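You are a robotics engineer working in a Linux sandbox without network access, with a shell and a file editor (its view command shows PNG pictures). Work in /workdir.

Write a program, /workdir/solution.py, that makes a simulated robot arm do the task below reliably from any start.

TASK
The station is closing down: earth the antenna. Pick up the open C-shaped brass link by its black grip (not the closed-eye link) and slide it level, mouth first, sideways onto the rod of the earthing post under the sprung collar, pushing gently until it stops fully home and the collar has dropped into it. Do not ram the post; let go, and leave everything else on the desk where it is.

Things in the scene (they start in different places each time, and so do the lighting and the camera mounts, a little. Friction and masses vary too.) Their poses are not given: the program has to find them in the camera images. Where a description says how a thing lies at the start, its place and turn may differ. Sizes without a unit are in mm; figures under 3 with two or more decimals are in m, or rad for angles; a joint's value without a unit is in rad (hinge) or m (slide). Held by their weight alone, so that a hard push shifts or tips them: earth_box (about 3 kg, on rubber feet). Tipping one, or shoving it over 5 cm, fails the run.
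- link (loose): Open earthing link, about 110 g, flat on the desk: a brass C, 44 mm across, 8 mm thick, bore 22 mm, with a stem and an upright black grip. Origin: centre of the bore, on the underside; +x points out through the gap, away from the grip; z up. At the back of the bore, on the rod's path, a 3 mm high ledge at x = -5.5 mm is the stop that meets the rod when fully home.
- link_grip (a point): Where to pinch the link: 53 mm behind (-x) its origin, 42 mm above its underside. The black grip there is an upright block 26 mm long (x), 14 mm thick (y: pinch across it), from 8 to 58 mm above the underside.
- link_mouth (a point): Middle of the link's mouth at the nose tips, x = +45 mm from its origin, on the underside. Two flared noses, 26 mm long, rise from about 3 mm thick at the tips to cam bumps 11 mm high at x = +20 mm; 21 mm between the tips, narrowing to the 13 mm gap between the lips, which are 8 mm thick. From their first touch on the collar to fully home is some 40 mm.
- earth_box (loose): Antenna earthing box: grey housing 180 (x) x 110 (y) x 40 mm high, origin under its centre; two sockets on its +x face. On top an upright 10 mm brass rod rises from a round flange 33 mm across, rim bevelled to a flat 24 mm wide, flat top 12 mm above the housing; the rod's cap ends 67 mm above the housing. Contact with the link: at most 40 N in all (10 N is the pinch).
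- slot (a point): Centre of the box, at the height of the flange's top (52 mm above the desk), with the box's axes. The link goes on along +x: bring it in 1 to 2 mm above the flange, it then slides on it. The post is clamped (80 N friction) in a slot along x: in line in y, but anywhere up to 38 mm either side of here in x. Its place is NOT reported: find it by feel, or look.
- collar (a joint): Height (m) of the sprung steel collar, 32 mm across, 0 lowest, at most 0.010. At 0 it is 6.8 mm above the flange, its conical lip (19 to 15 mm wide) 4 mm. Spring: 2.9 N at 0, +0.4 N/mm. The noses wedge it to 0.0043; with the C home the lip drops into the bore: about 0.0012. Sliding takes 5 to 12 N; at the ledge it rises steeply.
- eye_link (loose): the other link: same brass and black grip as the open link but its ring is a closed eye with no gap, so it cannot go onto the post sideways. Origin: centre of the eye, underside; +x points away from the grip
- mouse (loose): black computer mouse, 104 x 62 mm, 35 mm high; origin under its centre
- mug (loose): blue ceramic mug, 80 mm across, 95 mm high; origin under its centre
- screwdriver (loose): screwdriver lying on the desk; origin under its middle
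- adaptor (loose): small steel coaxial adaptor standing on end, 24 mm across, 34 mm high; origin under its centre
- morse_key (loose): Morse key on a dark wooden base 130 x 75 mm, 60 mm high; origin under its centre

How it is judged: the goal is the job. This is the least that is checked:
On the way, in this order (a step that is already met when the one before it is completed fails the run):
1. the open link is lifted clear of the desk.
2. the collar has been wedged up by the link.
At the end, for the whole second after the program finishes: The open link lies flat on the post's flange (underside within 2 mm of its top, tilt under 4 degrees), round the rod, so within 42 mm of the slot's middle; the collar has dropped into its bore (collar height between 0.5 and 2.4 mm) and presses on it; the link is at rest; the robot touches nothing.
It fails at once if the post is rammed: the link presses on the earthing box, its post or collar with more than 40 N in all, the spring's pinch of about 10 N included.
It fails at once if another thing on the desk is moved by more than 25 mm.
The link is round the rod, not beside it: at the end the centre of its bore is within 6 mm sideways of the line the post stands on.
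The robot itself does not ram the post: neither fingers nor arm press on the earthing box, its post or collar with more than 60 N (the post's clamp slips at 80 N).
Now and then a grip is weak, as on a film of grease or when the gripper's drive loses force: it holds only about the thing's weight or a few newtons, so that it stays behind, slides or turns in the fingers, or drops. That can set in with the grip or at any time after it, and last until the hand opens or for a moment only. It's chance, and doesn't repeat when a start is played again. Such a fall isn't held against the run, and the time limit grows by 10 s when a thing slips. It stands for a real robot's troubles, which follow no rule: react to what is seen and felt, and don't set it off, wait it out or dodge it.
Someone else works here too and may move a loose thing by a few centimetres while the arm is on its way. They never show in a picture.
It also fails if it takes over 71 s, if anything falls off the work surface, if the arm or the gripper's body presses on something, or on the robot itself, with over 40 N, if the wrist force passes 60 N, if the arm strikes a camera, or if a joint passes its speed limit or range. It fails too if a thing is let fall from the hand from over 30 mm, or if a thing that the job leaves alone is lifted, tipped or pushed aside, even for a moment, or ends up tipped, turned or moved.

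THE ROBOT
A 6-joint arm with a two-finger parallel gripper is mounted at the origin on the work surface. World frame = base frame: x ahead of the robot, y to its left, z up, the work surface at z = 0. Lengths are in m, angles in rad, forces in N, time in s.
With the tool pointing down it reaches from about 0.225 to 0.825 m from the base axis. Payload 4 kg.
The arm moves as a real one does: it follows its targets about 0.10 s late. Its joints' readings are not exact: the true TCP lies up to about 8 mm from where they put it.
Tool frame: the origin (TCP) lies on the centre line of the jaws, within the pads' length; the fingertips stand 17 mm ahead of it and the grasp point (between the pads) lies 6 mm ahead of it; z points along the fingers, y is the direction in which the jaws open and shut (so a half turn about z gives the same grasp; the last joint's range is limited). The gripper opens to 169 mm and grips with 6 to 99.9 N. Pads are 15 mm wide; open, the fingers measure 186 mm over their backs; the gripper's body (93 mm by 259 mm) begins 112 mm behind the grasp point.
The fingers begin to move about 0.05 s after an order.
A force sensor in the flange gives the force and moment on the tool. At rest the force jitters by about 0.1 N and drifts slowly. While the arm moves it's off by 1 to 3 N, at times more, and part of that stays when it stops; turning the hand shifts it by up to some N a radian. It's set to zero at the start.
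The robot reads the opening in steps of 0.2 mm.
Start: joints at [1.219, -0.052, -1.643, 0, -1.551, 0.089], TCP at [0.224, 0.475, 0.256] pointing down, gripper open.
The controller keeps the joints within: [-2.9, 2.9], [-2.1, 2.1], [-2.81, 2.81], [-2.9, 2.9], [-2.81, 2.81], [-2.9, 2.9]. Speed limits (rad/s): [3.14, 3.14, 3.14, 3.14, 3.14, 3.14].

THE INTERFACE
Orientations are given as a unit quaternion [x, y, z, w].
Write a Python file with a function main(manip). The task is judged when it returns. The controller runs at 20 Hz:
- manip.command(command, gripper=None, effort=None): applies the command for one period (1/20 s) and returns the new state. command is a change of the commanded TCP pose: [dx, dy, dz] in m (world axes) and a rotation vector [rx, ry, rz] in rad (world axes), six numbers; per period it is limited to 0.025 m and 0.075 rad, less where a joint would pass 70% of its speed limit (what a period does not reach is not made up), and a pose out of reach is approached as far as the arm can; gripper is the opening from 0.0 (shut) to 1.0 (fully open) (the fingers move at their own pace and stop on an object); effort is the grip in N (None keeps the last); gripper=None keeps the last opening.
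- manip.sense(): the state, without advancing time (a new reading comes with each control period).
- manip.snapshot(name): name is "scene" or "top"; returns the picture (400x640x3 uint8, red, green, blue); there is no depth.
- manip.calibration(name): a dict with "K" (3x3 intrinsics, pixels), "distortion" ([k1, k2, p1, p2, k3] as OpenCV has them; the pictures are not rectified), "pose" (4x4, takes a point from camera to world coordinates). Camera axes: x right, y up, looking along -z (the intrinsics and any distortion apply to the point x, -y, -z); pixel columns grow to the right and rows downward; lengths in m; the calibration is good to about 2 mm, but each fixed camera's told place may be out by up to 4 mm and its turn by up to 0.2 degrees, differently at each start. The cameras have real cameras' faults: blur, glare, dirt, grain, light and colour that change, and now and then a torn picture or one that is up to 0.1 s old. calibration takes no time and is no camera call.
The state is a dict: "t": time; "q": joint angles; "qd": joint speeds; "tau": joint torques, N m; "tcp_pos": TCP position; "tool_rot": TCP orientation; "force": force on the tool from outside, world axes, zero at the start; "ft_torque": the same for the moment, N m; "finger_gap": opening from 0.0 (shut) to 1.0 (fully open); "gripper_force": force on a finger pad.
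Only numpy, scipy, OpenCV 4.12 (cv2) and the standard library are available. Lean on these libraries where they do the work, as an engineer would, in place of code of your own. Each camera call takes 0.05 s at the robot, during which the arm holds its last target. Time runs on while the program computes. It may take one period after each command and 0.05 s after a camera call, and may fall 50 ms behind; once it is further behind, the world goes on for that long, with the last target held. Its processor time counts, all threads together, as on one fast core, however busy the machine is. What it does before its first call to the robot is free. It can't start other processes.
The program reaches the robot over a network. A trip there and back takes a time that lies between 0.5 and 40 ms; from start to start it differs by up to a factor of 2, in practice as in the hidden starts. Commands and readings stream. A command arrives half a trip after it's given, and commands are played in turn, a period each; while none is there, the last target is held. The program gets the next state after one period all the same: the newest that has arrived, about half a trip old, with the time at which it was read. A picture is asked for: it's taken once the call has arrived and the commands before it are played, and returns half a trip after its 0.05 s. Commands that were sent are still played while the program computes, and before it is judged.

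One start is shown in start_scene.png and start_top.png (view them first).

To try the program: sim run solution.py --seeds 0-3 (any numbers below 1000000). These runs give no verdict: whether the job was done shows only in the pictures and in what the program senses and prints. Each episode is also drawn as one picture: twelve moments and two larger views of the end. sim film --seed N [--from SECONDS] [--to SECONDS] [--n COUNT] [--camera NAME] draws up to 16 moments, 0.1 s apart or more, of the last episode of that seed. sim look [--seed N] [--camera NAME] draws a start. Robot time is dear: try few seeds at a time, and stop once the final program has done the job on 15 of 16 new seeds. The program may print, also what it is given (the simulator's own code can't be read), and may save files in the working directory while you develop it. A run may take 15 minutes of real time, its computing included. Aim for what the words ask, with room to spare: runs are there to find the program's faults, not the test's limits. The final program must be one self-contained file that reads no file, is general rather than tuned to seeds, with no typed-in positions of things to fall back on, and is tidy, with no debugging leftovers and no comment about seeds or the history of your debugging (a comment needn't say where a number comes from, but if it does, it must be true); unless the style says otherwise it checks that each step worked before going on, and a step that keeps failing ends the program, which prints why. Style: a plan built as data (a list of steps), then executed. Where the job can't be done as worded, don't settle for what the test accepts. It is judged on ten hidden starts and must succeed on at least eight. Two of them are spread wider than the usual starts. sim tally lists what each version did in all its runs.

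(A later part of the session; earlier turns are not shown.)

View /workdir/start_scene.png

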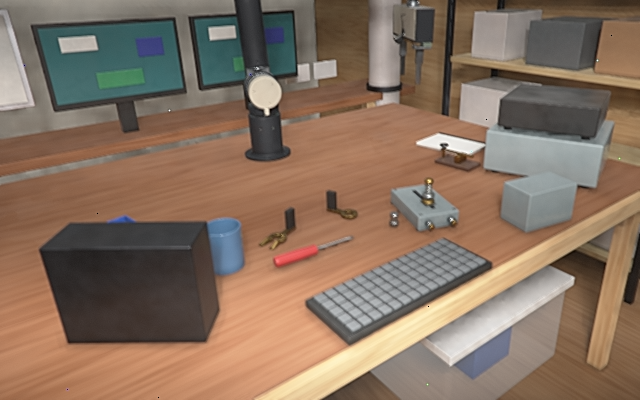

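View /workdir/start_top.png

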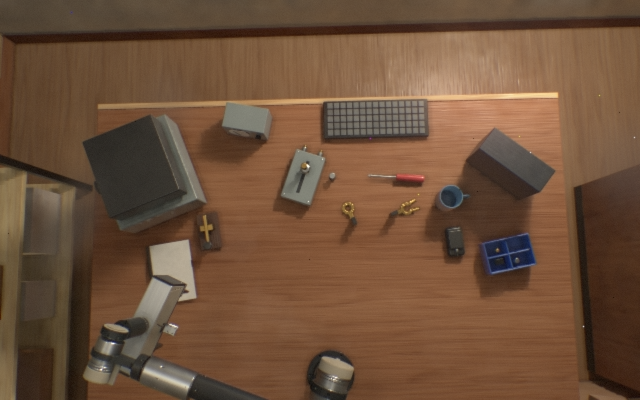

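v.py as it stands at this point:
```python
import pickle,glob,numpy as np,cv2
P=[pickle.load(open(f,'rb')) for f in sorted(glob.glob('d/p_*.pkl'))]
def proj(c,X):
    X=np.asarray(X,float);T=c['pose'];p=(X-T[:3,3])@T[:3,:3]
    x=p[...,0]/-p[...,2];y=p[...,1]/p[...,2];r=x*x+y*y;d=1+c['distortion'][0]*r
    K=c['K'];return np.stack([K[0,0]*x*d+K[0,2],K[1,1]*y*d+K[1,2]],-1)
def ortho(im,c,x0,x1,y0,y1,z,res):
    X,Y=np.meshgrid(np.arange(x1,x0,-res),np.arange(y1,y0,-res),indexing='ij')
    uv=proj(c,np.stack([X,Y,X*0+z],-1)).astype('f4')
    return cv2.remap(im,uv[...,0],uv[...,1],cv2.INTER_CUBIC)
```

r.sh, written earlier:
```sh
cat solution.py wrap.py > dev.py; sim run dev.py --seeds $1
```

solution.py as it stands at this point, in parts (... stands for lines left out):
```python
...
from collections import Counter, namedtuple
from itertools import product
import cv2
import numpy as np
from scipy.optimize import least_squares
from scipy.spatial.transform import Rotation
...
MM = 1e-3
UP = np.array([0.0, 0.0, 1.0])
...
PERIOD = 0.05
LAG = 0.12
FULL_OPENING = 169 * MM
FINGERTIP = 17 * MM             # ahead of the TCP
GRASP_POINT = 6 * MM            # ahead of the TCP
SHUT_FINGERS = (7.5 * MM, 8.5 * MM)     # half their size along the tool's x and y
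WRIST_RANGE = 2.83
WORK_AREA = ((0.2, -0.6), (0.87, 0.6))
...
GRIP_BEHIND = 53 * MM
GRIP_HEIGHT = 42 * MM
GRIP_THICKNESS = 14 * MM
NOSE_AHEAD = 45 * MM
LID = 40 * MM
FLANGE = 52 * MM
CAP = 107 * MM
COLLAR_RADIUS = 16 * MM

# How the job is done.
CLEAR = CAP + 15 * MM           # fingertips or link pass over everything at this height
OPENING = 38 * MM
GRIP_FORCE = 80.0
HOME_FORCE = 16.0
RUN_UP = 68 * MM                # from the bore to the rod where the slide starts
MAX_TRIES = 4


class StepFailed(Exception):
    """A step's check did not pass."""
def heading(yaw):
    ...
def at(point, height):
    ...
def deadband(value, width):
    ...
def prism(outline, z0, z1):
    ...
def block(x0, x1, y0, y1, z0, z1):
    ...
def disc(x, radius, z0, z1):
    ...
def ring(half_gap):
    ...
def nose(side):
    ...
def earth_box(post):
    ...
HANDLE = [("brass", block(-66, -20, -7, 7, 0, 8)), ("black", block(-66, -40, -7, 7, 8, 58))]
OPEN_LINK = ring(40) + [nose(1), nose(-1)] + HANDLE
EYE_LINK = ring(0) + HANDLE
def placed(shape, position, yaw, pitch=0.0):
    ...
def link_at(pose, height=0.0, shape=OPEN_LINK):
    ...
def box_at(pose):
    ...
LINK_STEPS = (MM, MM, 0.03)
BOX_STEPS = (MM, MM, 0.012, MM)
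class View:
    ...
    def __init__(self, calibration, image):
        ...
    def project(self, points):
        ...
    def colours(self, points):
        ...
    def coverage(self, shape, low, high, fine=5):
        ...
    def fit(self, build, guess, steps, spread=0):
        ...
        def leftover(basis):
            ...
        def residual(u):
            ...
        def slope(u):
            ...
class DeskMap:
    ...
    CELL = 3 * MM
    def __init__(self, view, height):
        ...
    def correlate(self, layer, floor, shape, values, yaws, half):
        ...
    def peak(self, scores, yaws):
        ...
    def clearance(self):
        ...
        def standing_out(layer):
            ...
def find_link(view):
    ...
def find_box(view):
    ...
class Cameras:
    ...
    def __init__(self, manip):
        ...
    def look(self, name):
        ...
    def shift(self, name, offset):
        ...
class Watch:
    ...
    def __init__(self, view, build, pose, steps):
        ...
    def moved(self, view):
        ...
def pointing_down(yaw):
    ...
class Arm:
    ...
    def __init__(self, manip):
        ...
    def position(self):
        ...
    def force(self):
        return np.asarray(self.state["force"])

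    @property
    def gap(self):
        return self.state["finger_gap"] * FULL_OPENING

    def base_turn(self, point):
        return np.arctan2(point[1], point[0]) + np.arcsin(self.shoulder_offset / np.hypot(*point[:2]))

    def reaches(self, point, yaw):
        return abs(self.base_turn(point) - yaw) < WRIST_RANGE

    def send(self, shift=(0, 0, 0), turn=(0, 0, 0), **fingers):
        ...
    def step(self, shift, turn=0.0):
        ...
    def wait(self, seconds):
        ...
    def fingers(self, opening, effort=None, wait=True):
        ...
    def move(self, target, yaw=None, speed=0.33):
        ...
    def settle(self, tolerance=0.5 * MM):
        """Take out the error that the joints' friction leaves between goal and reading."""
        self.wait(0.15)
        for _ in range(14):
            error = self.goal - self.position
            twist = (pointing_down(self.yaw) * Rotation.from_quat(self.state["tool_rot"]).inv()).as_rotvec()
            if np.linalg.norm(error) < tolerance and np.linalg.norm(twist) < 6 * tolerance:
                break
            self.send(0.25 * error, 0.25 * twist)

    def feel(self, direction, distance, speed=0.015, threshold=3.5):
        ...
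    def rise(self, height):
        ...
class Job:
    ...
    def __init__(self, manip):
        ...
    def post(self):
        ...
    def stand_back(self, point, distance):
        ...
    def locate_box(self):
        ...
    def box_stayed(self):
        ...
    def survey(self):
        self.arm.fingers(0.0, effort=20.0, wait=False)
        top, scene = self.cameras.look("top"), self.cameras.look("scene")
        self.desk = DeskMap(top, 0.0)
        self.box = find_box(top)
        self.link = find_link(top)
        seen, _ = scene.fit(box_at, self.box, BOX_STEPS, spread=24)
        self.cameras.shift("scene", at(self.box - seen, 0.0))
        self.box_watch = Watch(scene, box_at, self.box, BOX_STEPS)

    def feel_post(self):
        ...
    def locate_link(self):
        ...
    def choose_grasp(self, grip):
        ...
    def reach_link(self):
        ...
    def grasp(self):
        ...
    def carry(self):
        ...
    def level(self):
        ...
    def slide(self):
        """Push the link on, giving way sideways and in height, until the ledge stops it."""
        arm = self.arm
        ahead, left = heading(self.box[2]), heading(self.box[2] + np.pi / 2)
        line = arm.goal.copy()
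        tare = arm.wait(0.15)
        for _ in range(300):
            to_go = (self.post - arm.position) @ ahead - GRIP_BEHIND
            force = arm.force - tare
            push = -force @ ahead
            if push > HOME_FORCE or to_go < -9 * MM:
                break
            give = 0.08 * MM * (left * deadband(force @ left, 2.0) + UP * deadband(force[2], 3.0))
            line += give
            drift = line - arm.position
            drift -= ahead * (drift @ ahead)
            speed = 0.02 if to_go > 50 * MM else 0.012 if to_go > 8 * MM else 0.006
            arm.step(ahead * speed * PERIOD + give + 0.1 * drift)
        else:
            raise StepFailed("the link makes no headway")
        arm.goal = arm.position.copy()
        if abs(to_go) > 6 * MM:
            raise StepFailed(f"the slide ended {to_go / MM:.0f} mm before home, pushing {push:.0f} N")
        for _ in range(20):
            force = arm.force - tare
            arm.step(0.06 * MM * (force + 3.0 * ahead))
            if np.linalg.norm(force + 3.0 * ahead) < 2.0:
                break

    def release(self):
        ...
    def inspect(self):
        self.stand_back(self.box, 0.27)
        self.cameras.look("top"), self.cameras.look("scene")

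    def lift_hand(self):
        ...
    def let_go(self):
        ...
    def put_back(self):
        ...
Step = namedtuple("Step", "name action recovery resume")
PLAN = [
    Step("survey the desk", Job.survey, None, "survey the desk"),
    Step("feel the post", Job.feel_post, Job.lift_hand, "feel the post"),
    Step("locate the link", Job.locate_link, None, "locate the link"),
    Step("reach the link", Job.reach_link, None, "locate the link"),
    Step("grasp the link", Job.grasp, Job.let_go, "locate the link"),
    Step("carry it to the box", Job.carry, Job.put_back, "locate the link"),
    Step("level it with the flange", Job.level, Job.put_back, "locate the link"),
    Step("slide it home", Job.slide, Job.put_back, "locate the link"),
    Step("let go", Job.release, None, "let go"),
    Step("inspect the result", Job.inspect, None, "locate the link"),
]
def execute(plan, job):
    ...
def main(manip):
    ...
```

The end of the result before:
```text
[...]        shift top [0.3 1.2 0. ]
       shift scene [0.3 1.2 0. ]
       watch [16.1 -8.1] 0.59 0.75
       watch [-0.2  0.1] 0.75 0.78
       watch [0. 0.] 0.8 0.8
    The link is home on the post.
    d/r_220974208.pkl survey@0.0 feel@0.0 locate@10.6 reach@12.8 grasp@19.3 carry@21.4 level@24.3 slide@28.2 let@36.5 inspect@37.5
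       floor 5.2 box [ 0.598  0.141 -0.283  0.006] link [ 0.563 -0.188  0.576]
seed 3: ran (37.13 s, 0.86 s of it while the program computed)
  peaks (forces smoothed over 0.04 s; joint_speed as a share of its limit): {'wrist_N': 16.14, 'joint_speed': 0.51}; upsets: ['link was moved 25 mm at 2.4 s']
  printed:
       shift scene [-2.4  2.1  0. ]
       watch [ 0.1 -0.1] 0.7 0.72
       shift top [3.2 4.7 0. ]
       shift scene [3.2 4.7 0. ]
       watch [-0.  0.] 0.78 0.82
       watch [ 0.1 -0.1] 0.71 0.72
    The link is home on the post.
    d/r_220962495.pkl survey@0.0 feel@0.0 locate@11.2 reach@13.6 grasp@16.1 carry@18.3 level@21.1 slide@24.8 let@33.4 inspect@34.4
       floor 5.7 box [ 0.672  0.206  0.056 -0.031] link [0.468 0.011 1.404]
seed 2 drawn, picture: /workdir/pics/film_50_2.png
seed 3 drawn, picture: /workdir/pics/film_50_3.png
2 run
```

```bash
cd /workdir; cat > pl.py <<'E'
import pickle,sys,numpy as np
def load(f): return pickle.load(open(f,'rb'))
if __name__=='__main__':
  D=load(sys.argv[1]); M=D['marks']; want=sys.argv[2].split(','); st=int(sys.argv[3]) if len(sys.argv)>3 else 3
  for k,(n,t,i,j) in enumerate(M):
    if n.split()[0] not in want: continue
    e=M[k+1][2] if k+1<len(M) else len(D['log']); b=j['box']; a=np.array([np.cos(b[2]),np.sin(b[2]),0]); l=np.array([-a[1],a[0],0]); R=np.array([a,l,[0,0,1]]); post=np.r_[b[:2],0]+b[3]*a
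    print(n,t,j.get('hold'),j['floor'])
    for s in D['log'][i:e:st]:
        print('%.2f'%s['t'],(R@(s['tcp_pos']-post)*1e3+[53,0,0]).round(1),(R@s['force']).round(1),(R@s['ft_torque']).round(2),'%.1f %.0f'%(s['finger_gap']*169,s['gripper_force']))
E
python3 pl.py d/r_220974208.pkl level,slide,let 3
```

View /workdir/pics/film_50_2.png

```text
level it with the flange 24.2667 0.04442943521226432 0.005232636684193874
24.59 [-67.1  -0.3 171.1] [-0.9 -1.7 -1. ] [ 0.01  0.02 -0.01] 13.4 80
24.74 [-6.69e+01 -1.00e-01  1.71e+02] [-1.4 -2.  -0.9] [-0.02  0.03 -0.02] 13.4 80
24.89 [-65.4   1.2 164.6] [ 0.  -0.9 -0.8] [ 0.02 -0.    0.  ] 13.4 80
25.04 [-66.3   0.4 154.4] [-2.3 -1.  -2.3] [ 0.01  0.02 -0.02] 13.4 80
25.19 [-66.8  -0.  144.8] [-0.5 -1.2 -2.4] [ 0.01  0.02 -0.02] 13.4 80
25.34 [-66.9  -0.2 135.6] [-1.4 -2.8 -2.6] [ 0.01  0.02 -0.01] 13.4 80
25.49 [-66.9  -0.3 126.6] [-2.5 -2.6  0.1] [-0.    0.01 -0.02] 13.4 80
25.64 [-66.9  -0.3 117.5] [-1.4 -1.2 -0.4] [ 0.    0.02 -0.02] 13.4 80
25.79 [-66.9  -0.3 108.5] [-1.4 -1.8 -1.2] [ 0.01  0.03 -0.01] 13.4 80
25.94 [-67.   -0.4  99.5] [-1.  -2.  -1.3] [ 0.02 -0.   -0.02] 13.4 80
26.09 [-67.1  -0.5  96. ] [-0.8 -1.7 -0.8] [ 0.    0.03 -0.  ] 13.4 80
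26.24 [-67.   -0.4  96. ] [-0.5 -1.6 -1.1] [-0.01  0.03 -0.  ] 13.4 80
26.39 [-67.   -0.4  96. ] [-0.8 -1.9 -1.2] [-0.    0.02 -0.01] 13.4 80
26.54 [-67.4  -0.2  95.9] [-1.  -2.5 -1.7] [ 0.    0.03 -0.01] 13.4 80
26.69 [-67.8   0.3  96.3] [-1.  -2.6 -1.2] [ 0.02  0.02 -0.01] 13.4 80
26.84 [-68.5   0.   95.8] [-1.3 -2.8 -0.7] [ 0.    0.02 -0.02] 13.4 80
26.99 [-68.7   0.   94.7] [-2.  -2.  -1.2] [ 0.01  0.01 -0.02] 13.4 80
27.14 [-68.4   0.3  93.5] [-1.5 -2.1 -1.6] [ 0.01  0.02 -0.01] 13.4 80
27.29 [-68.4   0.3  91.3] [-1.6 -2.1 -1.4] [ 0.    0.02 -0.02] 13.4 80
27.44 [-68.6   0.2  89.7] [-2.3 -2.6  4.2] [ 0.02  0.   -0.02] 13.4 80
27.59 [-68.7   0.3  89.5] [-2.9 -3.1  7.4] [-0.14  0.07 -0.04] 13.4 80
27.74 [-68.7   0.3  89.5] [-2.1 -2.3  7. ] [-0.02 -0.1  -0.02] 13.4 80
27.89 [-70.2  -1.4  93.6] [-1.7 -2.2 -1.1] [-0.01  0.04 -0.01] 13.4 80
28.04 [-68.7  -0.5 101.1] [-0.9 -2.  -1.7] [ 0.01  0.02 -0.02] 13.4 80
28.19 [-6.830e+01 -1.000e-01  1.025e+02] [-1.  -1.3 -1.7] [ 0.    0.02 -0.02] 13.4 80
slide it home 28.2417 0.04442943521226432 0.005232636684193874
28.29 [-68.2   0.  103.3] [-1.2 -1.8 -1.5] [ 0.01  0.03 -0.01] 13.4 80
28.44 [-68.2   0.3 103.9] [-1.1 -1.5 -1.7] [-0.    0.02 -0.01] 13.4 80
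28.59 [-67.1   1.1 105.1] [-1.5 -1.1 -1.8] [ 0.09  0.1  -0.01] 13.4 80
28.74 [-63.8   0.6 104.5] [-0.3 -1.1 -0.9] [ 0.03  0.   -0.01] 13.4 80
28.89 [-60.8  -0.2 103.4] [-1.1 -0.9 -1.5] [-0.    0.02 -0.01] 13.4 80
29.04 [-57.5  -0.3 102.9] [-1.4 -2.  -1.3] [ 0.01  0.01 -0.03] 13.4 80
29.19 [-54.4  -0.3 102.7] [-1.1 -2.6 -0.8] [ 0.01  0.01 -0.01] 13.4 80
29.34 [-5.130e+01 -1.000e-01  1.028e+02] [-1.6 -1.5 -1.5] [ 0.01  0.01 -0.03] 13.4 80
29.49 [-4.830e+01  1.000e-01  1.029e+02] [-1.3 -1.8 -0.9] [ 0.01  0.02 -0.02] 13.4 80
29.64 [-45.9  -0.  102.9] [-1.5 -2.2 -1.2] [ 0.    0.01 -0.02] 13.4 80
29.79 [-4.41e+01  1.00e-01  1.03e+02] [-2.  -2.  -1.4] [ 0.    0.01 -0.03] 13.4 80
29.94 [-42.3   0.2 103. ] [-2.1 -2.7 -1.7] [ 0.01  0.01 -0.03] 13.4 80
30.09 [-40.5   0.2 103. ] [-1.9 -2.1 -2. ] [ 0.05  0.1  -0.01] 13.4 80
30.24 [-39.6  -0.  102.9] [-2.  -0.9 -1.6] [0.15 0.21 0.03] 13.4 80
30.39 [-38.4  -0.4 102.8] [-2.9 -0.7 -2.1] [0.19 0.46 0.04] 13.4 80
30.54 [-36.7  -0.3 102.6] [-4.1 -0.5 -3.6] [0.27 0.78 0.07] 13.4 80
30.69 [-35.3   0.  102.6] [-7.9 -1.1 -1.7] [0.21 1.67 0.07] 13.4 80
30.84 [-33.8   0.3 102.7] [-7.8 -0.5 -1.7] [0.34 1.82 0.12] 13.4 80
30.99 [-32.6   0.5 102.8] [-9.  -1.  -0.9] [0.42 2.17 0.15] 13.4 80
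31.14 [-31.3   0.5 102.8] [-10.4  -0.1  -0.4] [0.48 2.44 0.15] 13.4 80
31.29 [-30.2   0.5 102.9] [-12.4  -0.2   1.2] [0.5  2.96 0.14] 13.4 80
31.44 [-29.6   0.5 102.9] [-14.7   0.3   3. ] [0.49 3.63 0.15] 13.4 80
31.59 [-28.1   0.5 103.2] [-14.    0.1   1.2] [0.55 3.38 0.15] 13.4 80
31.74 [-2.450e+01 -1.000e-01  1.033e+02] [-3.8 -1.4 -3. ] [ 0.04  1.14 -0.01] 13.4 80
31.89 [-21.8  -0.7 103.3] [-7.1 -0.2 -3.1] [0.17 1.68 0.05] 13.4 80
32.04 [-20.   -0.5 103.3] [-9.4 -0.7 -2. ] [0.24 2.05 0.05] 13.4 80
32.19 [-17.8  -0.2 103.4] [-5.8  0.1 -4.3] [0.32 1.37 0.04] 13.4 80
32.34 [-14.8  -0.2 103.4] [-4.3  0.2 -5.2] [0.37 1.19 0.05] 13.4 80
32.49 [-12.5  -0.3 103.4] [-5.9 -1.  -5.5] [0.38 1.24 0.04] 13.4 80
32.64 [-10.6  -0.3 103.3] [-6.5 -1.  -5.1] [0.29 1.4  0.04] 13.4 80
32.79 [ -8.7  -0.2 103.2] [-6. -1. -4.] [0.19 1.49 0.04] 13.4 80
32.94 [ -6.4  -0.3 103.1] [-5.1 -1.7 -4.6] [0.01 1.24 0.01] 13.4 80
33.09 [ -5.   -0.3 103. ] [-6.4 -1.8 -3.4] [-0.13  1.35 -0.02] 13.4 80
33.24 [ -4.1  -0.2 102.9] [-6.5 -2.8 -3. ] [-0.19  1.4  -0.04] 13.4 80
33.39 [ -2.1   0.6 103. ] [-1.2  0.7 -5.5] [ 0.24  0.49 -0.02] 13.4 80
33.54 [ -1.3   0.6 102.7] [-4.7 -1.1 -4.6] [ 0.14  0.82 -0.03] 13.4 80
33.69 [ -0.8   0.4 102.6] [-4.9 -1.2 -3.1] [ 0.25  0.9  -0.  ] 13.4 80
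33.84 [ -0.2   0.2 102.6] [-5.  -0.9 -2.6] [0.33 0.93 0.02] 13.4 80
33.99 [3.000e-01 1.000e-01 1.025e+02] [-5.2 -1.4 -1.7] [0.29 1.11 0.02] 13.4 80
34.14 [  1.   -0.  102.5] [-5.6 -1.3 -0.3] [0.23 1.22 0.01] 13.4 80
34.29 [ 1.700e+00 -1.000e-01  1.024e+02] [-6.7 -1.6  1. ] [0.17 1.52 0.  ] 13.4 80
34.44 [ 1.900e+00 -1.000e-01  1.025e+02] [-8.8 -1.6  2.3] [ 0.12  2.   -0.  ] 13.4 80
34.59 [ 2.100e+00 -1.000e-01  1.025e+02] [-10.5  -1.5   3.1] [ 0.05  2.43 -0.01] 13.4 80
34.74 [ 2.300e+00 -1.000e-01  1.027e+02] [-12.2  -2.    2.9] [ 0.03  2.77 -0.02] 13.4 80
34.89 [ 2.500e+00 -1.000e-01  1.028e+02] [-12.9  -2.3   3. ] [ 0.03  3.06 -0.02] 13.4 80
35.04 [ 2.60e+00 -1.00e-01  1.03e+02] [-14.1  -2.3   2.4] [ 0.02  3.37 -0.02] 13.4 80
35.19 [ 2.800e+00 -1.000e-01  1.031e+02] [-15.3  -2.1   2.6] [ 0.02  3.69 -0.03] 13.4 80
35.34 [ 3.000e+00 -1.000e-01  1.032e+02] [-16.   -2.4   2.3] [ 0.    4.03 -0.01] 13.4 80
35.49 [ 3.200e+00 -1.000e-01  1.034e+02] [-17.1  -2.3   2.4] [-0.    4.36 -0.02] 13.4 80
35.64 [ 3.300e+00 -1.000e-01  1.035e+02] [-17.2  -2.3   1.7] [-0.01  4.45 -0.02] 13.4 80
35.79 [ 3.400e+00 -1.000e-01  1.038e+02] [-12.2  -0.9  -4.6] [0.26 3.34 0.01] 13.4 80
35.94 [  3.1  -0.  103.7] [-8.4 -1.4 -5.9] [0.14 2.27 0.02] 13.4 80
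36.09 [  2.9   0.  103.4] [-8.4 -1.3 -4.1] [0.07 2.07 0.02] 13.4 80
36.24 [  2.8   0.  103.3] [-7.6 -1.5 -3.3] [0.04 1.86 0.01] 13.4 80
36.39 [  2.6   0.  103.1] [-7.1 -1.4 -3.4] [ 0.03  1.63 -0.01] 13.4 80
36.54 [2.50e+00 1.00e-01 1.03e+02] [-6.7 -1.9 -2.4] [ 0.02  1.45 -0.01] 13.4 80
let go 36.5417 0.04442943521226432 0.005232636684193874
36.59 [  2.5   0.  103. ] [-6.3 -1.8 -2.5] [0.04 1.46 0.  ] 13.4 80
36.74 [  6.8   0.2 104.4] [-1.7 -1.2  0.7] [-0.03 -0.01 -0.02] 33.6 0
36.89 [ 6.300e+00 -1.000e-01  1.044e+02] [-1.  -1.6 -0.1] [-0.   -0.   -0.01] 37.8 0
37.04 [4.400e+00 1.000e-01 1.041e+02] [-0.9 -0.9  0.1] [ 0.   -0.02 -0.01] 38.1 0
37.19 [  0.8  -1.8 110.9] [-0.6 -3.1 -2.8] [-0.01  0.02 -0.01] 38.1 0
37.34 [  2.1  -0.4 136.9] [-1.9  0.4  0.1] [-0.   -0.01 -0.03] 38.1 0
37.49 [  2.8   0.3 160.6] [-0.5 -2.3  1.1] [ 0.02 -0.01 -0.01] 38.1 0
```

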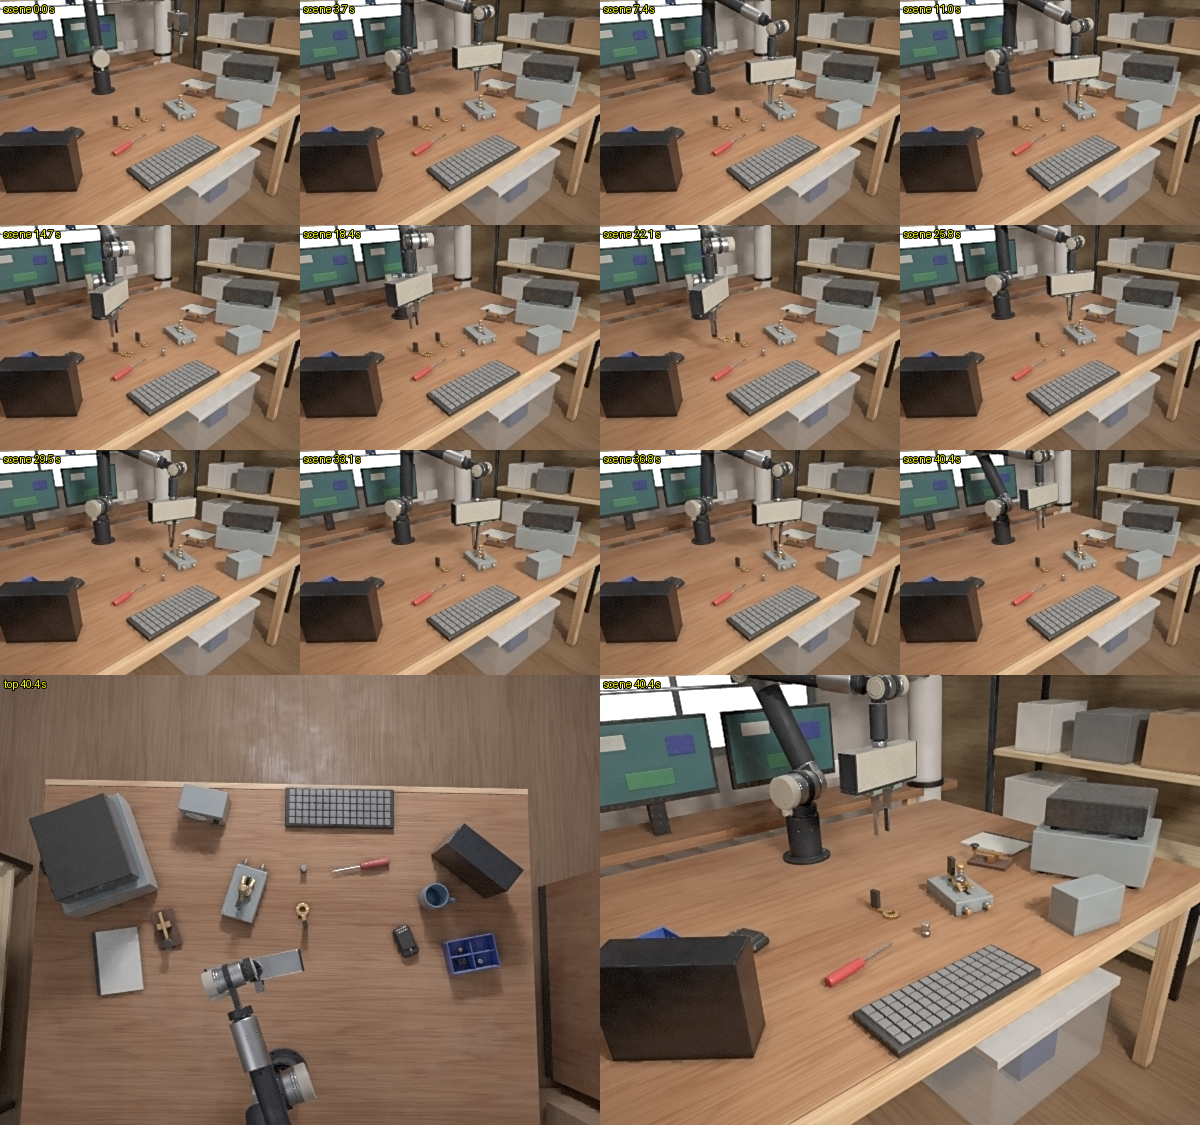

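```bash
cd /workdir; python3 - <<'E'
s=open('solution.py').read()
s=s.replace('''    def base_turn(self''','''    @property
    def twist(self):
        """The turn that would take the tool from its reading to its goal."""
        return (pointing_down(self.yaw) * Rotation.from_quat(self.state["tool_rot"]).inv()).as_rotvec()

    def base_turn(self''')
s=s.replace('''            error = self.goal - self.position
            twist = (pointing_down(self.yaw) * Rotation.from_quat(self.state["tool_rot"]).inv()).as_rotvec()
''','''            error, twist = self.goal - self.position, self.twist
''')
s=s.replace('''            if push > HOME_FORCE or to_go < -9 * MM:''','''            if push > (HOME_FORCE if to_go < 8 * MM else JAM_FORCE) or to_go < -9 * MM:''')
s=s.replace('''            speed = 0.02 if to_go > 50 * MM else 0.012 if to_go > 8 * MM else 0.006
            arm.step(ahead * speed * PERIOD + give + 0.1 * drift)''','''            speed = 0.025 if to_go > 50 * MM else 0.014 if to_go > 5 * MM else 0.008
            arm.send(ahead * speed * PERIOD + give + 0.1 * drift, 0.1 * arm.twist)''')
s=s.replace("HOME_FORCE = 16.0","HOME_FORCE = 15.0\nJAM_FORCE = 19.0")
s=s.replace('''            arm.step(0.06 * MM * (force + 3.0 * ahead))
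            if np.linalg.norm(force + 3.0 * ahead) < 2.0:
                break''','''            if -force @ ahead < 4.0:
                break
            arm.send(-0.3 * MM * ahead, 0.1 * arm.twist)''')
s=s.replace('''        self.cameras.look("top"), self.cameras.look("scene")
''','''        box = box_at(self.box)
        home = [*self.post[:2], self.box[2]]
        pose, _ = self.cameras.look("top").fit(
            lambda p: box[:-3] + link_at(p, FLANGE) + box[-3:], home, LINK_STEPS)
        print((pose-home)*1e3); self.cameras.look("scene")
''')
open('solution.py','w').write(s)
E
sh r.sh 4-11
```

```text
seed 4: ran (37.73 s, 0.78 s of it while the program computed)
  peaks (forces smoothed over 0.04 s; joint_speed as a share of its limit): {'wrist_N': 15.72, 'joint_speed': 0.43}
  printed:
       shift scene [ 7.4 -0.8  0. ]
       watch [-0.1  0.1] 0.76 0.76
       shift top [ 5.5 -1.8  0. ]
       shift scene [ 5.5 -1.8  0. ]
       watch [ 0.2 -0.3] 0.75 0.8
       watch [-0.2  0.1] 0.76 0.76
    [ 1.74540102 -1.10183593 23.77608513]
    The link is home on the post.
    d/r_221077883.pkl survey@0.0 feel@0.0 locate@11.0 reach@13.3 grasp@15.7 carry@17.8 level@22.2 slide@25.8 let@32.5 inspect@33.5
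       floor 5.2 box [ 0.589  0.152 -0.289  0.007] link [ 0.471 -0.031  2.211]
seed 5: ran (36.67 s, 1.23 s of it while the program computed)
  peaks (forces smoothed over 0.04 s; joint_speed as a share of its limit): {'wrist_N': 16.0, 'joint_speed': 0.51}
  printed:
       shift scene [0.1 2.8 0. ]
       watch [0.2 0.2] 0.78 0.78
       shift top [4.8 1.9 0. ]
       shift scene [4.8 1.9 0. ]
       watch [0.3 1.4] 0.64 0.72
       watch [0.2 0.1] 0.78 0.78
    [  0.59503254   0.21439674 -39.04880293]
    The link is home on the post.
    d/r_221078482.pkl survey@0.0 feel@0.0 locate@11.2 reach@13.2 grasp@16.0 carry@18.2 level@21.8 slide@25.8 let@32.8 inspect@33.8
       floor 4.9 box [ 0.594  0.154 -0.152 -0.034] link [ 0.584 -0.11   1.332]
seed 6: ran (39.2 s, 0.73 s of it while the program computed)
  peaks (forces smoothed over 0.04 s; joint_speed as a share of its limit): {'wrist_N': 15.94, 'joint_speed': 0.43}
  printed:
       shift scene [ 0.1 -2.9  0. ]
       watch [ 0.3 -0.2] 0.68 0.7
       shift top [5.4 2.3 0. ]
       shift scene [5.4 2.3 0. ]
       watch [-0.  -0.1] 0.24 0.23
       watch [0. 0.] 0.68 0.7
    [ 1.19161316 -0.22348269 33.03693069]
    The link is home on the post.
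    d/r_221078020.pkl survey@0.0 feel@0.0 locate@11.0 reach@13.7 grasp@16.1 carry@18.2 level@22.6 slide@27.1 let@33.9 inspect@34.9
       floor 5.2 box [ 0.543  0.23  -0.085  0.036] link [ 0.48  -0.328  2.505]
seed 7: ran (39.38 s, 0.79 s of it while the program computed)
  peaks (forces smoothed over 0.04 s; joint_speed as a share of its limit): {'wrist_N': 16.6, 'joint_speed': 0.43}
  printed:
       shift scene [ 4.7 -7.1  0. ]
       watch [-0. -0.] 0.56 0.58
       shift top [2.  3.4 0. ]
       shift scene [2.  3.4 0. ]
       watch [ 0.1 -0.1] 0.54 0.54
       watch [-0. -0.] 0.56 0.58
    [ 2.14201203  0.17153755 59.57199089]
    The link is home on the post.
    d/r_221078561.pkl survey@0.0 feel@0.0 locate@10.8 reach@13.9 grasp@16.2 carry@18.3 level@22.6 slide@27.3 let@34.2 inspect@35.2
       floor 5.8 box [ 0.652  0.292 -0.183 -0.016] link [ 0.46  -0.33   2.573]
seed 8: ran (41.06 s, 1.44 s of it while the program computed)
  peaks (forces smoothed over 0.04 s; joint_speed as a share of its limit): {'wrist_N': 15.59, 'joint_speed': 0.45}; upsets: ['link was moved 16 mm at 15.2 s']
  printed:
       shift scene [-10.6   6.6   0. ]
       watch [ 0. -0.] 0.59 0.6
       shift top [5.6 6.  0. ]
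       shift scene [5.6 6.  0. ]
       watch [ 8.3 14. ] 0.44 0.5
       watch [-0.5  0.7] 0.54 0.51
       watch [ 0. -0.] 0.6 0.6
    [ 1.11689296 -0.25232664  5.30533023]
    The link is home on the post.
    d/r_221160126.pkl survey@0.0 feel@0.0 locate@11.6 reach@14.2 grasp@21.5 carry@24.0 level@26.8 slide@30.9 let@37.1 inspect@38.1
       floor 6.1 box [0.639 0.279 0.2   0.027] link [ 0.671 -0.185  4.921]
seed 9: stopped at 71.00 s: out of time (71.0 s, 2.27 s of it while the program computed)
  peaks (forces smoothed over 0.04 s; joint_speed as a share of its limit): {'wrist_N': 35.33, 'joint_speed': 0.47}; upsets: ['link was moved 22 mm at 14.4 s']
  printed:
       shift scene [11.9 -5.3  0. ]
       watch [0. 0.] 0.62 0.61
       shift top [-1.2  1.5  0. ]
       shift scene [-1.2  1.5  0. ]
       watch [-18.8 -11. ] 0.54 0.75
       watch [ 0.1 -0.1] 0.72 0.67
       watch [-0. -0.] 0.6 0.61
    36.6 s, slide it home: the slide ended -7 mm before home, pushing 15 N
       watch [-18.7   4.9] 0.14 0.16
    49.8 s, grasp the link: the fingers met something on the way down to the grip
       watch [-3.4  1.5] 0.11 0.14
    55.0 s, grasp the link: the fingers met something on the way down to the grip
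       watch [-23.7   7.2] 0.14 0.16
    63.4 s, grasp the link: the fingers met something on the way down to the grip
       watch [-16.7   4.3] 0.14 0.14
    d/r_221262675.pkl survey@0.0 feel@0.0 locate@10.7 reach@13.3 grasp@21.4 carry@23.5 level@26.7 slide@30.5 locate@41.3 reach@42.3 grasp@48.5 locate@50.8 reach@51.6 grasp@53.7 locate@55.9 reach@56.9 grasp@62.2 locate@64.4 reach@65.4 grasp@70.6
       floor 5.3 box [0.559 0.24  0.192 0.015] link [0.381 0.205 0.177]
seed 10: ran (33.74 s, 1.23 s of it while the program computed)
  peaks (forces smoothed over 0.04 s; joint_speed as a share of its limit): {'wrist_N': 16.63, 'joint_speed': 0.43}
  printed:
       shift scene [-2.8 -4.   0. ]
       watch [0. 0.] 0.7 0.71
       shift top [ 4.1 -1.9  0. ]
       shift scene [ 4.1 -1.9  0. ]
       watch [0. 0.] 0.57 0.51
       watch [0. 0.] 0.77 0.71
    [ 1.5750124  -0.91371669 14.71646399]
    The link is home on the post.
    d/r_221146928.pkl survey@0.0 feel@0.0 locate@11.4 reach@13.2 grasp@15.6 carry@17.7 level@19.7 slide@23.3 let@29.7 inspect@30.7
       floor 5.0 box [ 0.579  0.115 -0.244  0.001] link [ 0.605 -0.033  5.331]
seed 11: ran (35.16 s, 0.95 s of it while the program computed)
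  peaks (forces smoothed over 0.04 s; joint_speed as a share of its limit): {'wrist_N': 14.27, 'joint_speed': 0.36}
  printed:
       shift scene [-5.3  4.8  0. ]
       watch [-0. -0.] 0.67 0.68
       shift top [9.8 2.9 0. ]
       shift scene [9.8 2.9 0. ]
       watch [0. 0.] 0.79 0.75
       watch [-0. -0.] 0.67 0.68
    [ 0.03274664 -0.87146792 18.90009996]
    The link is home on the post.
    d/r_221150531.pkl survey@0.0 feel@0.0 locate@11.4 reach@14.1 grasp@16.1 carry@18.2 level@21.3 slide@25.2 let@31.3 inspect@32.2
       floor 5.4 box [ 0.622  0.259 -0.329 -0.026] link [ 0.473 -0.193  5.689]
seed 4 drawn, picture: /workdir/pics/film_58_4.png
seed 5 drawn, picture: /workdir/pics/film_58_5.png
seed 6 drawn, picture: /workdir/pics/film_58_6.png
seed 7 drawn, picture: /workdir/pics/film_58_7.png
seed 8 drawn, picture: /workdir/pics/film_58_8.png
seed 9 drawn, picture: /workdir/pics/film_58_9.png
seed 10 drawn, picture: /workdir/pics/film_58_10.png
seed 11 drawn, picture: /workdir/pics/film_58_11.png
8 run
```

```bash
cd /workdir; python3 pl.py d/r_221262675.pkl level,slide 4; cat > sm.py <<'E'
import sys,glob
from pl import *
for f in sys.argv[1:]:
  D=load(f); M=D['marks']
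  for k,(n,t,i,j) in enumerate(M):
    if n[:5]!='slide': continue
    e=M[k+1][2] if k+1<len(M) else len(D['log']); b=j['box']; a=np.array([np.cos(b[2]),np.sin(b[2]),0]); l=np.array([-a[1],a[0],0]); R=np.array([a,l,[0,0,1]]); post=np.r_[b[:2],0]+b[3]*a
    S=D['log'][i:e]; X=np.array([R@(s['tcp_pos']-post)*1e3+[53,0,0] for s in S]); F=np.array([R@s['force'] for s in S]); F-=F[:3].mean(0)
    m=X[:,0]<-8; first=X[np.argmax(-F[:,0]>4),0]; p=np.argmax(-F[:,0]*m)
    print(f,'first %.1f peak %.1f@%.1f end %.1f  y %.1f..%.1f Fy %.1f Fz %.1f..%.1f z0 %.1f dz %.1f'%(first,-F[p,0],X[p,0],X[np.argmax(-F[:,0]*~m),0],X[:,1].min(),X[:,1].max(),abs(F[:,1]).max(),F[:,2].min(),F[:,2].max(),X[0,2]-(j['floor']+j['hold'])*1e3-52,X[-1,2]-X[0,2]))
E
python3 sm.py d/r_*.pkl
```

View /workdir/pics/film_58_9.png

```text
level it with the flange 26.725 0.044818074369179325 0.0053338405633997985
27.08 [-67.1  -0.7 171.7] [-2.7 -1.1 -1.5] [-0.01  0.    0.05] 13.4 80
27.28 [-66.3  -0.4 170.7] [-2.9 -1.5 -0.2] [-0.02  0.02  0.06] 13.4 80
27.48 [-65.9  -0.3 158.3] [-1.9 -1.7 -1.3] [-0.02  0.02  0.04] 13.4 80
27.68 [-66.7  -0.6 145.4] [-1.8 -0.9 -2.5] [-0.02  0.01  0.04] 13.4 80
27.88 [-66.9  -0.6 133.2] [-2.6 -1.7 -2.3] [-0.01  0.01  0.06] 13.4 80
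28.08 [-67.   -0.7 121.1] [-3.6 -1.4 -2.4] [-0.01 -0.01  0.06] 13.4 80
28.28 [-67.1  -0.6 109.1] [-2.4 -2.  -1.6] [0.   0.01 0.06] 13.4 80
28.48 [-67.4  -0.6  97.7] [-2.4 -1.8 -2.6] [-0.01  0.02  0.05] 13.4 80
28.68 [-67.2  -0.5  96.6] [-1.8 -1.1 -2.1] [-0.01 -0.01  0.04] 13.4 80
28.88 [-67.2  -0.3  96.6] [-2.1 -1.5 -2.4] [-0.02  0.    0.04] 13.4 80
29.08 [-67.6  -0.1  96.3] [-1.6 -1.2 -2.4] [-0.01 -0.01  0.04] 13.4 80
29.28 [-67.8  -0.2  95. ] [-1.9 -1.2 -2.2] [-0.02  0.01  0.04] 13.4 80
29.48 [-67.6  -0.1  93.2] [-2.2 -1.7 -1.8] [-0.    0.01  0.05] 13.4 80
29.68 [-67.8  -0.2  90.8] [-2.8 -2.2  2.9] [ 0.03 -0.02  0.05] 13.4 80
29.88 [-67.9  -0.2  90.7] [-2.9 -2.   2.8] [ 0.03 -0.04  0.06] 13.4 80
30.08 [-69.9  -0.9  94.7] [-1.6 -1.  -2.1] [-0.02  0.03  0.05] 13.4 80
30.28 [-6.760e+01 -1.000e-01  1.027e+02] [-1.2 -1.  -1.7] [ 0.01 -0.02  0.04] 13.4 80
30.48 [-67.9  -0.2 104.2] [-2.6 -1.2 -2.3] [-0.01  0.    0.04] 13.4 80
slide it home 30.4833 0.044818074369179325 0.0053338405633997985
30.53 [-67.9  -0.2 104.6] [-2.4 -1.6 -1.8] [-0.01  0.01  0.05] 13.4 80
30.73 [-6.770e+01 -1.000e-01  1.054e+02] [-2.1 -1.6 -2.5] [-0.02  0.02  0.05] 13.4 80
30.93 [-63.5   0.7 105.9] [-1.3 -1.5 -1.4] [0.   0.02 0.05] 13.4 80
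31.13 [-58.2   0.2 104.5] [-2.4 -1.6 -1.4] [-0.01 -0.    0.05] 13.4 80
31.33 [-53.1  -0.2 103.9] [-3.  -1.2 -1.8] [-0.01 -0.01  0.05] 13.4 80
31.53 [-48.1  -0.2 103.9] [-3.3 -1.1 -1.3] [-0.01 -0.    0.05] 13.4 80
31.73 [-44.6  -0.2 104. ] [-2.9 -1.  -2.1] [-0.01  0.    0.05] 13.4 80
31.93 [-4.180e+01  1.000e-01  1.041e+02] [-2.5 -1.6 -2.3] [-0.01 -0.    0.05] 13.4 80
32.13 [-38.9   0.2 104.1] [-1.3 -1.4 -2.8] [-0.01 -0.01  0.05] 13.4 80
32.33 [-36.    0.2 104.2] [-2.5 -1.  -3. ] [-0.02 -0.01  0.05] 13.4 80
32.53 [-3.410e+01  1.000e-01  1.041e+02] [-2.9 -0.2 -2.2] [0.1  0.09 0.06] 13.4 80
32.73 [-32.3  -0.2 103.9] [-3.8 -0.9 -2.7] [0.2  0.42 0.11] 13.4 80
32.93 [-3.040e+01 -1.000e-01  1.038e+02] [-8.2 -1.  -1.5] [0.38 1.61 0.22] 13.4 80
33.13 [-28.2   0.  103.8] [-9.4 -0.7 -0.5] [0.53 1.92 0.24] 13.4 80
33.33 [-2.610e+01  1.000e-01  1.039e+02] [-11.5  -0.3  -0.3] [0.53 2.47 0.24] 13.4 80
33.53 [-2.400e+01  1.000e-01  1.039e+02] [-11.9  -0.    0. ] [0.61 2.64 0.25] 13.4 80
33.73 [-18.9  -0.5 104. ] [-5.7 -1.7 -3.8] [-0.14  1.17  0.05] 13.4 80
33.93 [-14.8  -0.2 104.2] [-5.1 -2.4 -6. ] [-0.05  0.97  0.05] 13.4 80
34.13 [-11.    0.  104.4] [-4.9 -2.6 -6.7] [-0.05  0.93  0.04] 13.4 80
34.33 [ -7.8   0.2 104. ] [-4.7 -2.1 -5.7] [0.01 1.06 0.06] 13.4 80
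34.53 [ -5.2  -0.  103.8] [-6.4 -1.4 -2.8] [-0.04  1.3   0.05] 13.4 80
34.73 [-2.700e+00 -1.000e-01  1.036e+02] [-6.9 -1.3 -0.4] [0.06 1.48 0.08] 13.4 80
34.93 [ -1.   -0.2 103.6] [-6.7 -2.  -0.3] [0.   1.48 0.09] 13.4 80
35.13 [  1.4   0.2 103.5] [-4.2 -0.6 -2.2] [0.32 0.48 0.12] 13.4 80
35.33 [  2.2   0.3 103.2] [-8.6 -0.8  2.4] [0.24 1.31 0.1 ] 13.4 80
35.53 [  3.6   0.2 103.3] [-8.5 -1.5  1.7] [0.16 1.32 0.09] 13.4 80
35.73 [  5.    0.  103.3] [-7.9 -1.6  0.8] [0.05 1.29 0.07] 13.4 80
35.93 [  6.2  -0.  103.3] [-9.6 -0.9  2. ] [0.08 1.69 0.07] 13.4 80
36.13 [ 6.500e+00 -1.000e-01  1.035e+02] [-11.9  -0.9   2.6] [0.13 2.42 0.07] 13.4 80
36.33 [ 6.800e+00 -1.000e-01  1.037e+02] [-14.   -0.4   2.1] [0.2  3.02 0.08] 13.4 80
36.53 [ 7.000e+00 -1.000e-01  1.039e+02] [-16.1  -0.7   2.2] [0.16 3.59 0.1 ] 13.4 80
36.73 [ 7.30e+00 -1.00e-01  1.04e+02] [-17.6  -0.8   1.4] [0.15 4.08 0.09] 13.4 80
36.93 [ 7.300e+00 -1.000e-01  1.041e+02] [-15.3  -0.4  -1.6] [0.19 3.59 0.08] 13.4 80
37.13 [ 6.500e+00 -1.000e-01  1.041e+02] [-4.4 -0.8 -7.4] [0.04 0.7  0.06] 13.4 80
37.33 [  4.3  -0.3 106.1] [ 0.5 -0.9 -5.5] [ 0.12 -0.45  0.06] 13.4 80
37.53 [-1.000e-01  3.000e-01  1.075e+02] [ 8.1  0.  -8.1] [ 0.38 -2.42  0.09] 13.4 80
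37.73 [ -2.2   0.2 109. ] [13.8  2.1 -8.3] [ 0.57 -3.87  0.15] 13.4 80
37.93 [ -8.5  -0.4 108.9] [12.3 -0.5 -8.2] [ 0.32 -3.58  0.12] 13.4 80
38.13 [-14.6  -0.7 108.9] [12.2 -1.3 -8.2] [ 0.2  -3.54  0.09] 13.4 80
38.33 [-20.4  -1.  108.9] [12.6 -0.7 -8.4] [ 0.21 -3.58  0.09] 13.4 80
38.53 [-26.2  -1.3 109. ] [12.4 -1.3 -8.3] [ 0.22 -3.55  0.1 ] 13.4 80
38.73 [-31.9  -1.6 109.1] [12.  -1.2 -8.5] [ 0.24 -3.55  0.11] 13.4 80
38.93 [-37.7  -1.9 109.1] [12.1 -0.7 -8.1] [ 0.24 -3.54  0.1 ] 13.4 80
39.13 [-43.5  -2.2 109.2] [13.5 -0.5 -8.5] [ 0.25 -3.51  0.1 ] 13.4 80
39.33 [-49.2  -2.5 109.2] [12.3 -1.8 -8.2] [ 0.18 -3.46  0.1 ] 13.4 80
39.53 [-52.7  -2.5 109.2] [11.1 -0.6 -8.4] [ 0.12 -3.41  0.09] 13.4 80
39.73 [-53.7  -2.6 111.4] [ 15.6  -0.8 -20.6] [ 0.05 -3.49  0.09] 13.4 80
39.93 [-66.2  -2.3 134.7] [  0.6  -0.  -33.5] [ 0.07 -0.06  0.05] 13.4 80
40.13 [-68.6  -1.2 163.3] [ -6.6  -2.4 -26.3] [-0.03  1.44  0.05] 13.4 80
40.33 [-77.7  -1.5 175.3] [ 10.   -1.5 -28.3] [ 0.05 -3.49  0.07] 13.4 80
40.53 [-136.8   -6.2  174.6] [-10.9  -3.  -34.4] [-0.53  2.48  0.03] 13.4 80
40.73 [-142.7   -6.1  172.5] [ -5.   -2.  -32.3] [0.01 0.61 0.05] 13.4 80
40.93 [-139.    -6.9  173.8] [-1.9 -1.9 -1.1] [0.01 0.01 0.02] 16.4 0
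41.13 [-137.6   -6.6  177.7] [-1.5 -2.   0.1] [-0.    0.03  0.04] 37.3 0
d/r_220962495.pkl first -33.4 peak 13.0@-28.0 end 4.8  y -0.5..0.4 Fy 1.8 Fz -4.9..5.5 z0 3.0 dz -0.2
d/r_220974208.pkl first -36.2 peak 14.8@-29.4 end 3.3  y -0.7..1.1 Fy 2.3 Fz -4.7..4.8 z0 1.6 dz -0.3
d/r_221077883.pkl first -34.0 peak 13.8@-28.7 end 3.8  y -1.0..0.9 Fy 2.2 Fz -6.1..5.4 z0 2.6 dz -0.5
d/r_221078020.pkl first -34.0 peak 15.7@-28.3 end 4.0  y -1.0..0.9 Fy 2.7 Fz -6.1..5.7 z0 3.0 dz -1.2
d/r_221078482.pkl first -33.4 peak 11.6@-27.7 end 5.2  y -0.4..0.6 Fy 2.3 Fz -5.9..5.1 z0 1.6 dz -0.5
d/r_221078561.pkl first -33.7 peak 17.5@-27.5 end 4.5  y -1.1..0.8 Fy 1.7 Fz -5.5..5.3 z0 3.3 dz -0.9
d/r_221146928.pkl first -37.4 peak 10.2@-32.7 end 0.0  y -0.5..0.8 Fy 2.7 Fz -6.1..5.8 z0 1.3 dz -0.3
d/r_221150531.pkl first -39.2 peak 11.0@-31.5 end -0.6  y -0.7..1.0 Fy 3.3 Fz -4.0..4.7 z0 2.1 dz -0.4
d/r_221160126.pkl first -39.1 peak 10.6@-33.9 end -1.1  y -0.6..0.7 Fy 2.5 Fz -4.1..5.4 z0 2.5 dz -1.5
d/r_221262675.pkl first -30.9 peak 14.1@-25.4 end 7.3  y -7.0..0.7 Fy 3.7 Fz -34.1..4.8 z0 2.4 dz 72.7
```

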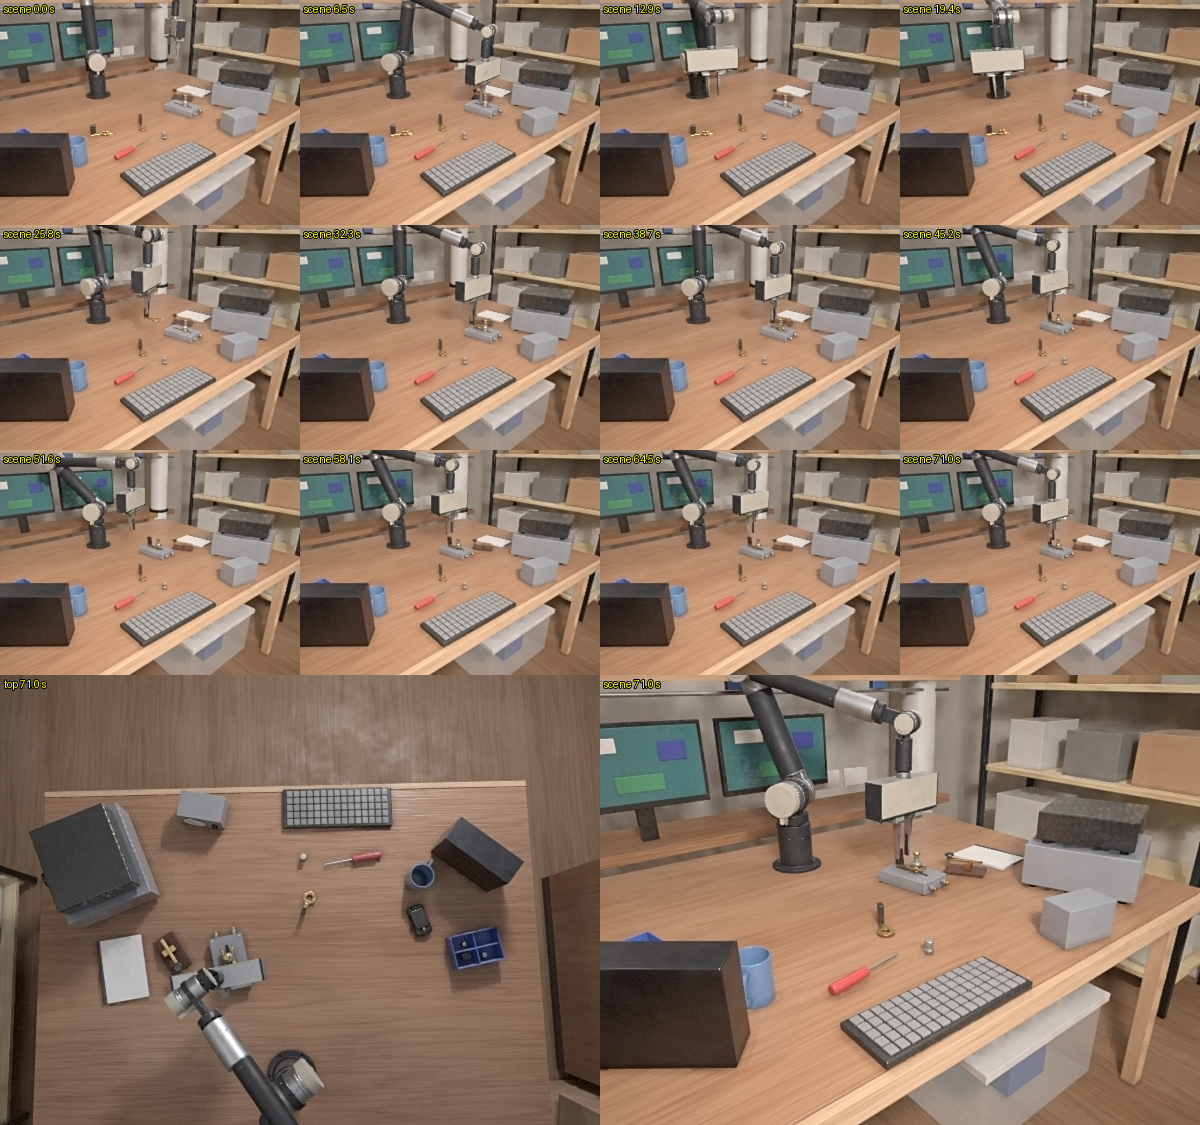

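```bash
cd /workdir; python3 -c "
from v import *
p=P[3]
a=cv2.resize(np.mean(p['top'],0).astype('u1')[80:260,70:310,::-1],None,fx=4,fy=4,interpolation=cv2.INTER_CUBIC)
b=cv2.resize(np.mean(p['scene'],0).astype('u1')[50:230,400:640,::-1],None,fx=4,fy=4,interpolation=cv2.INTER_CUBIC)
cv2.imwrite('pics/z.png',np.hstack([a,b]))"
```

View /workdir/pics/z.png

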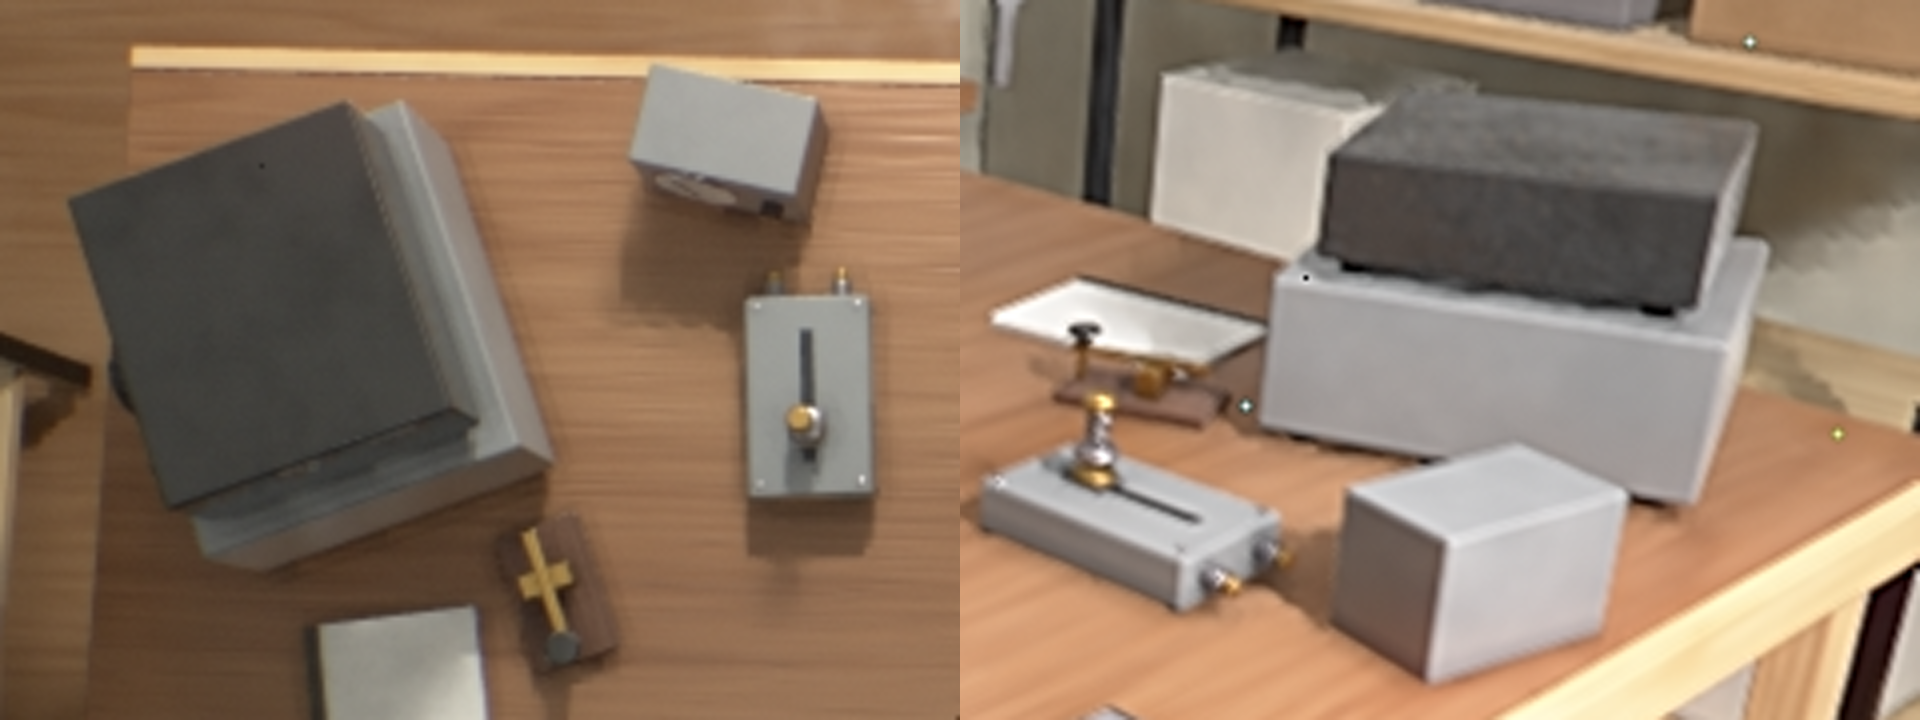

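```bash
cd /workdir; python3 -c "
from v import *
from scipy.optimize import least_squares
c=P[3]['cal']
for t,s in [((515,443),(1280,268)),((447,405),(1335,152)),((797,197),(1350,490))]:
  print(least_squares(lambda X:np.r_[proj(c['top'],X)-(np.array(t)/4+[70,80]),proj(c['scene'],X)-((np.array(s)-[960,0])/4+[400,50])],[.6,.4,.1]).x.round(3))"
```

```text
[0.606 0.432 0.141]
[0.622 0.462 0.229]
[0.835 0.212 0.097]
```

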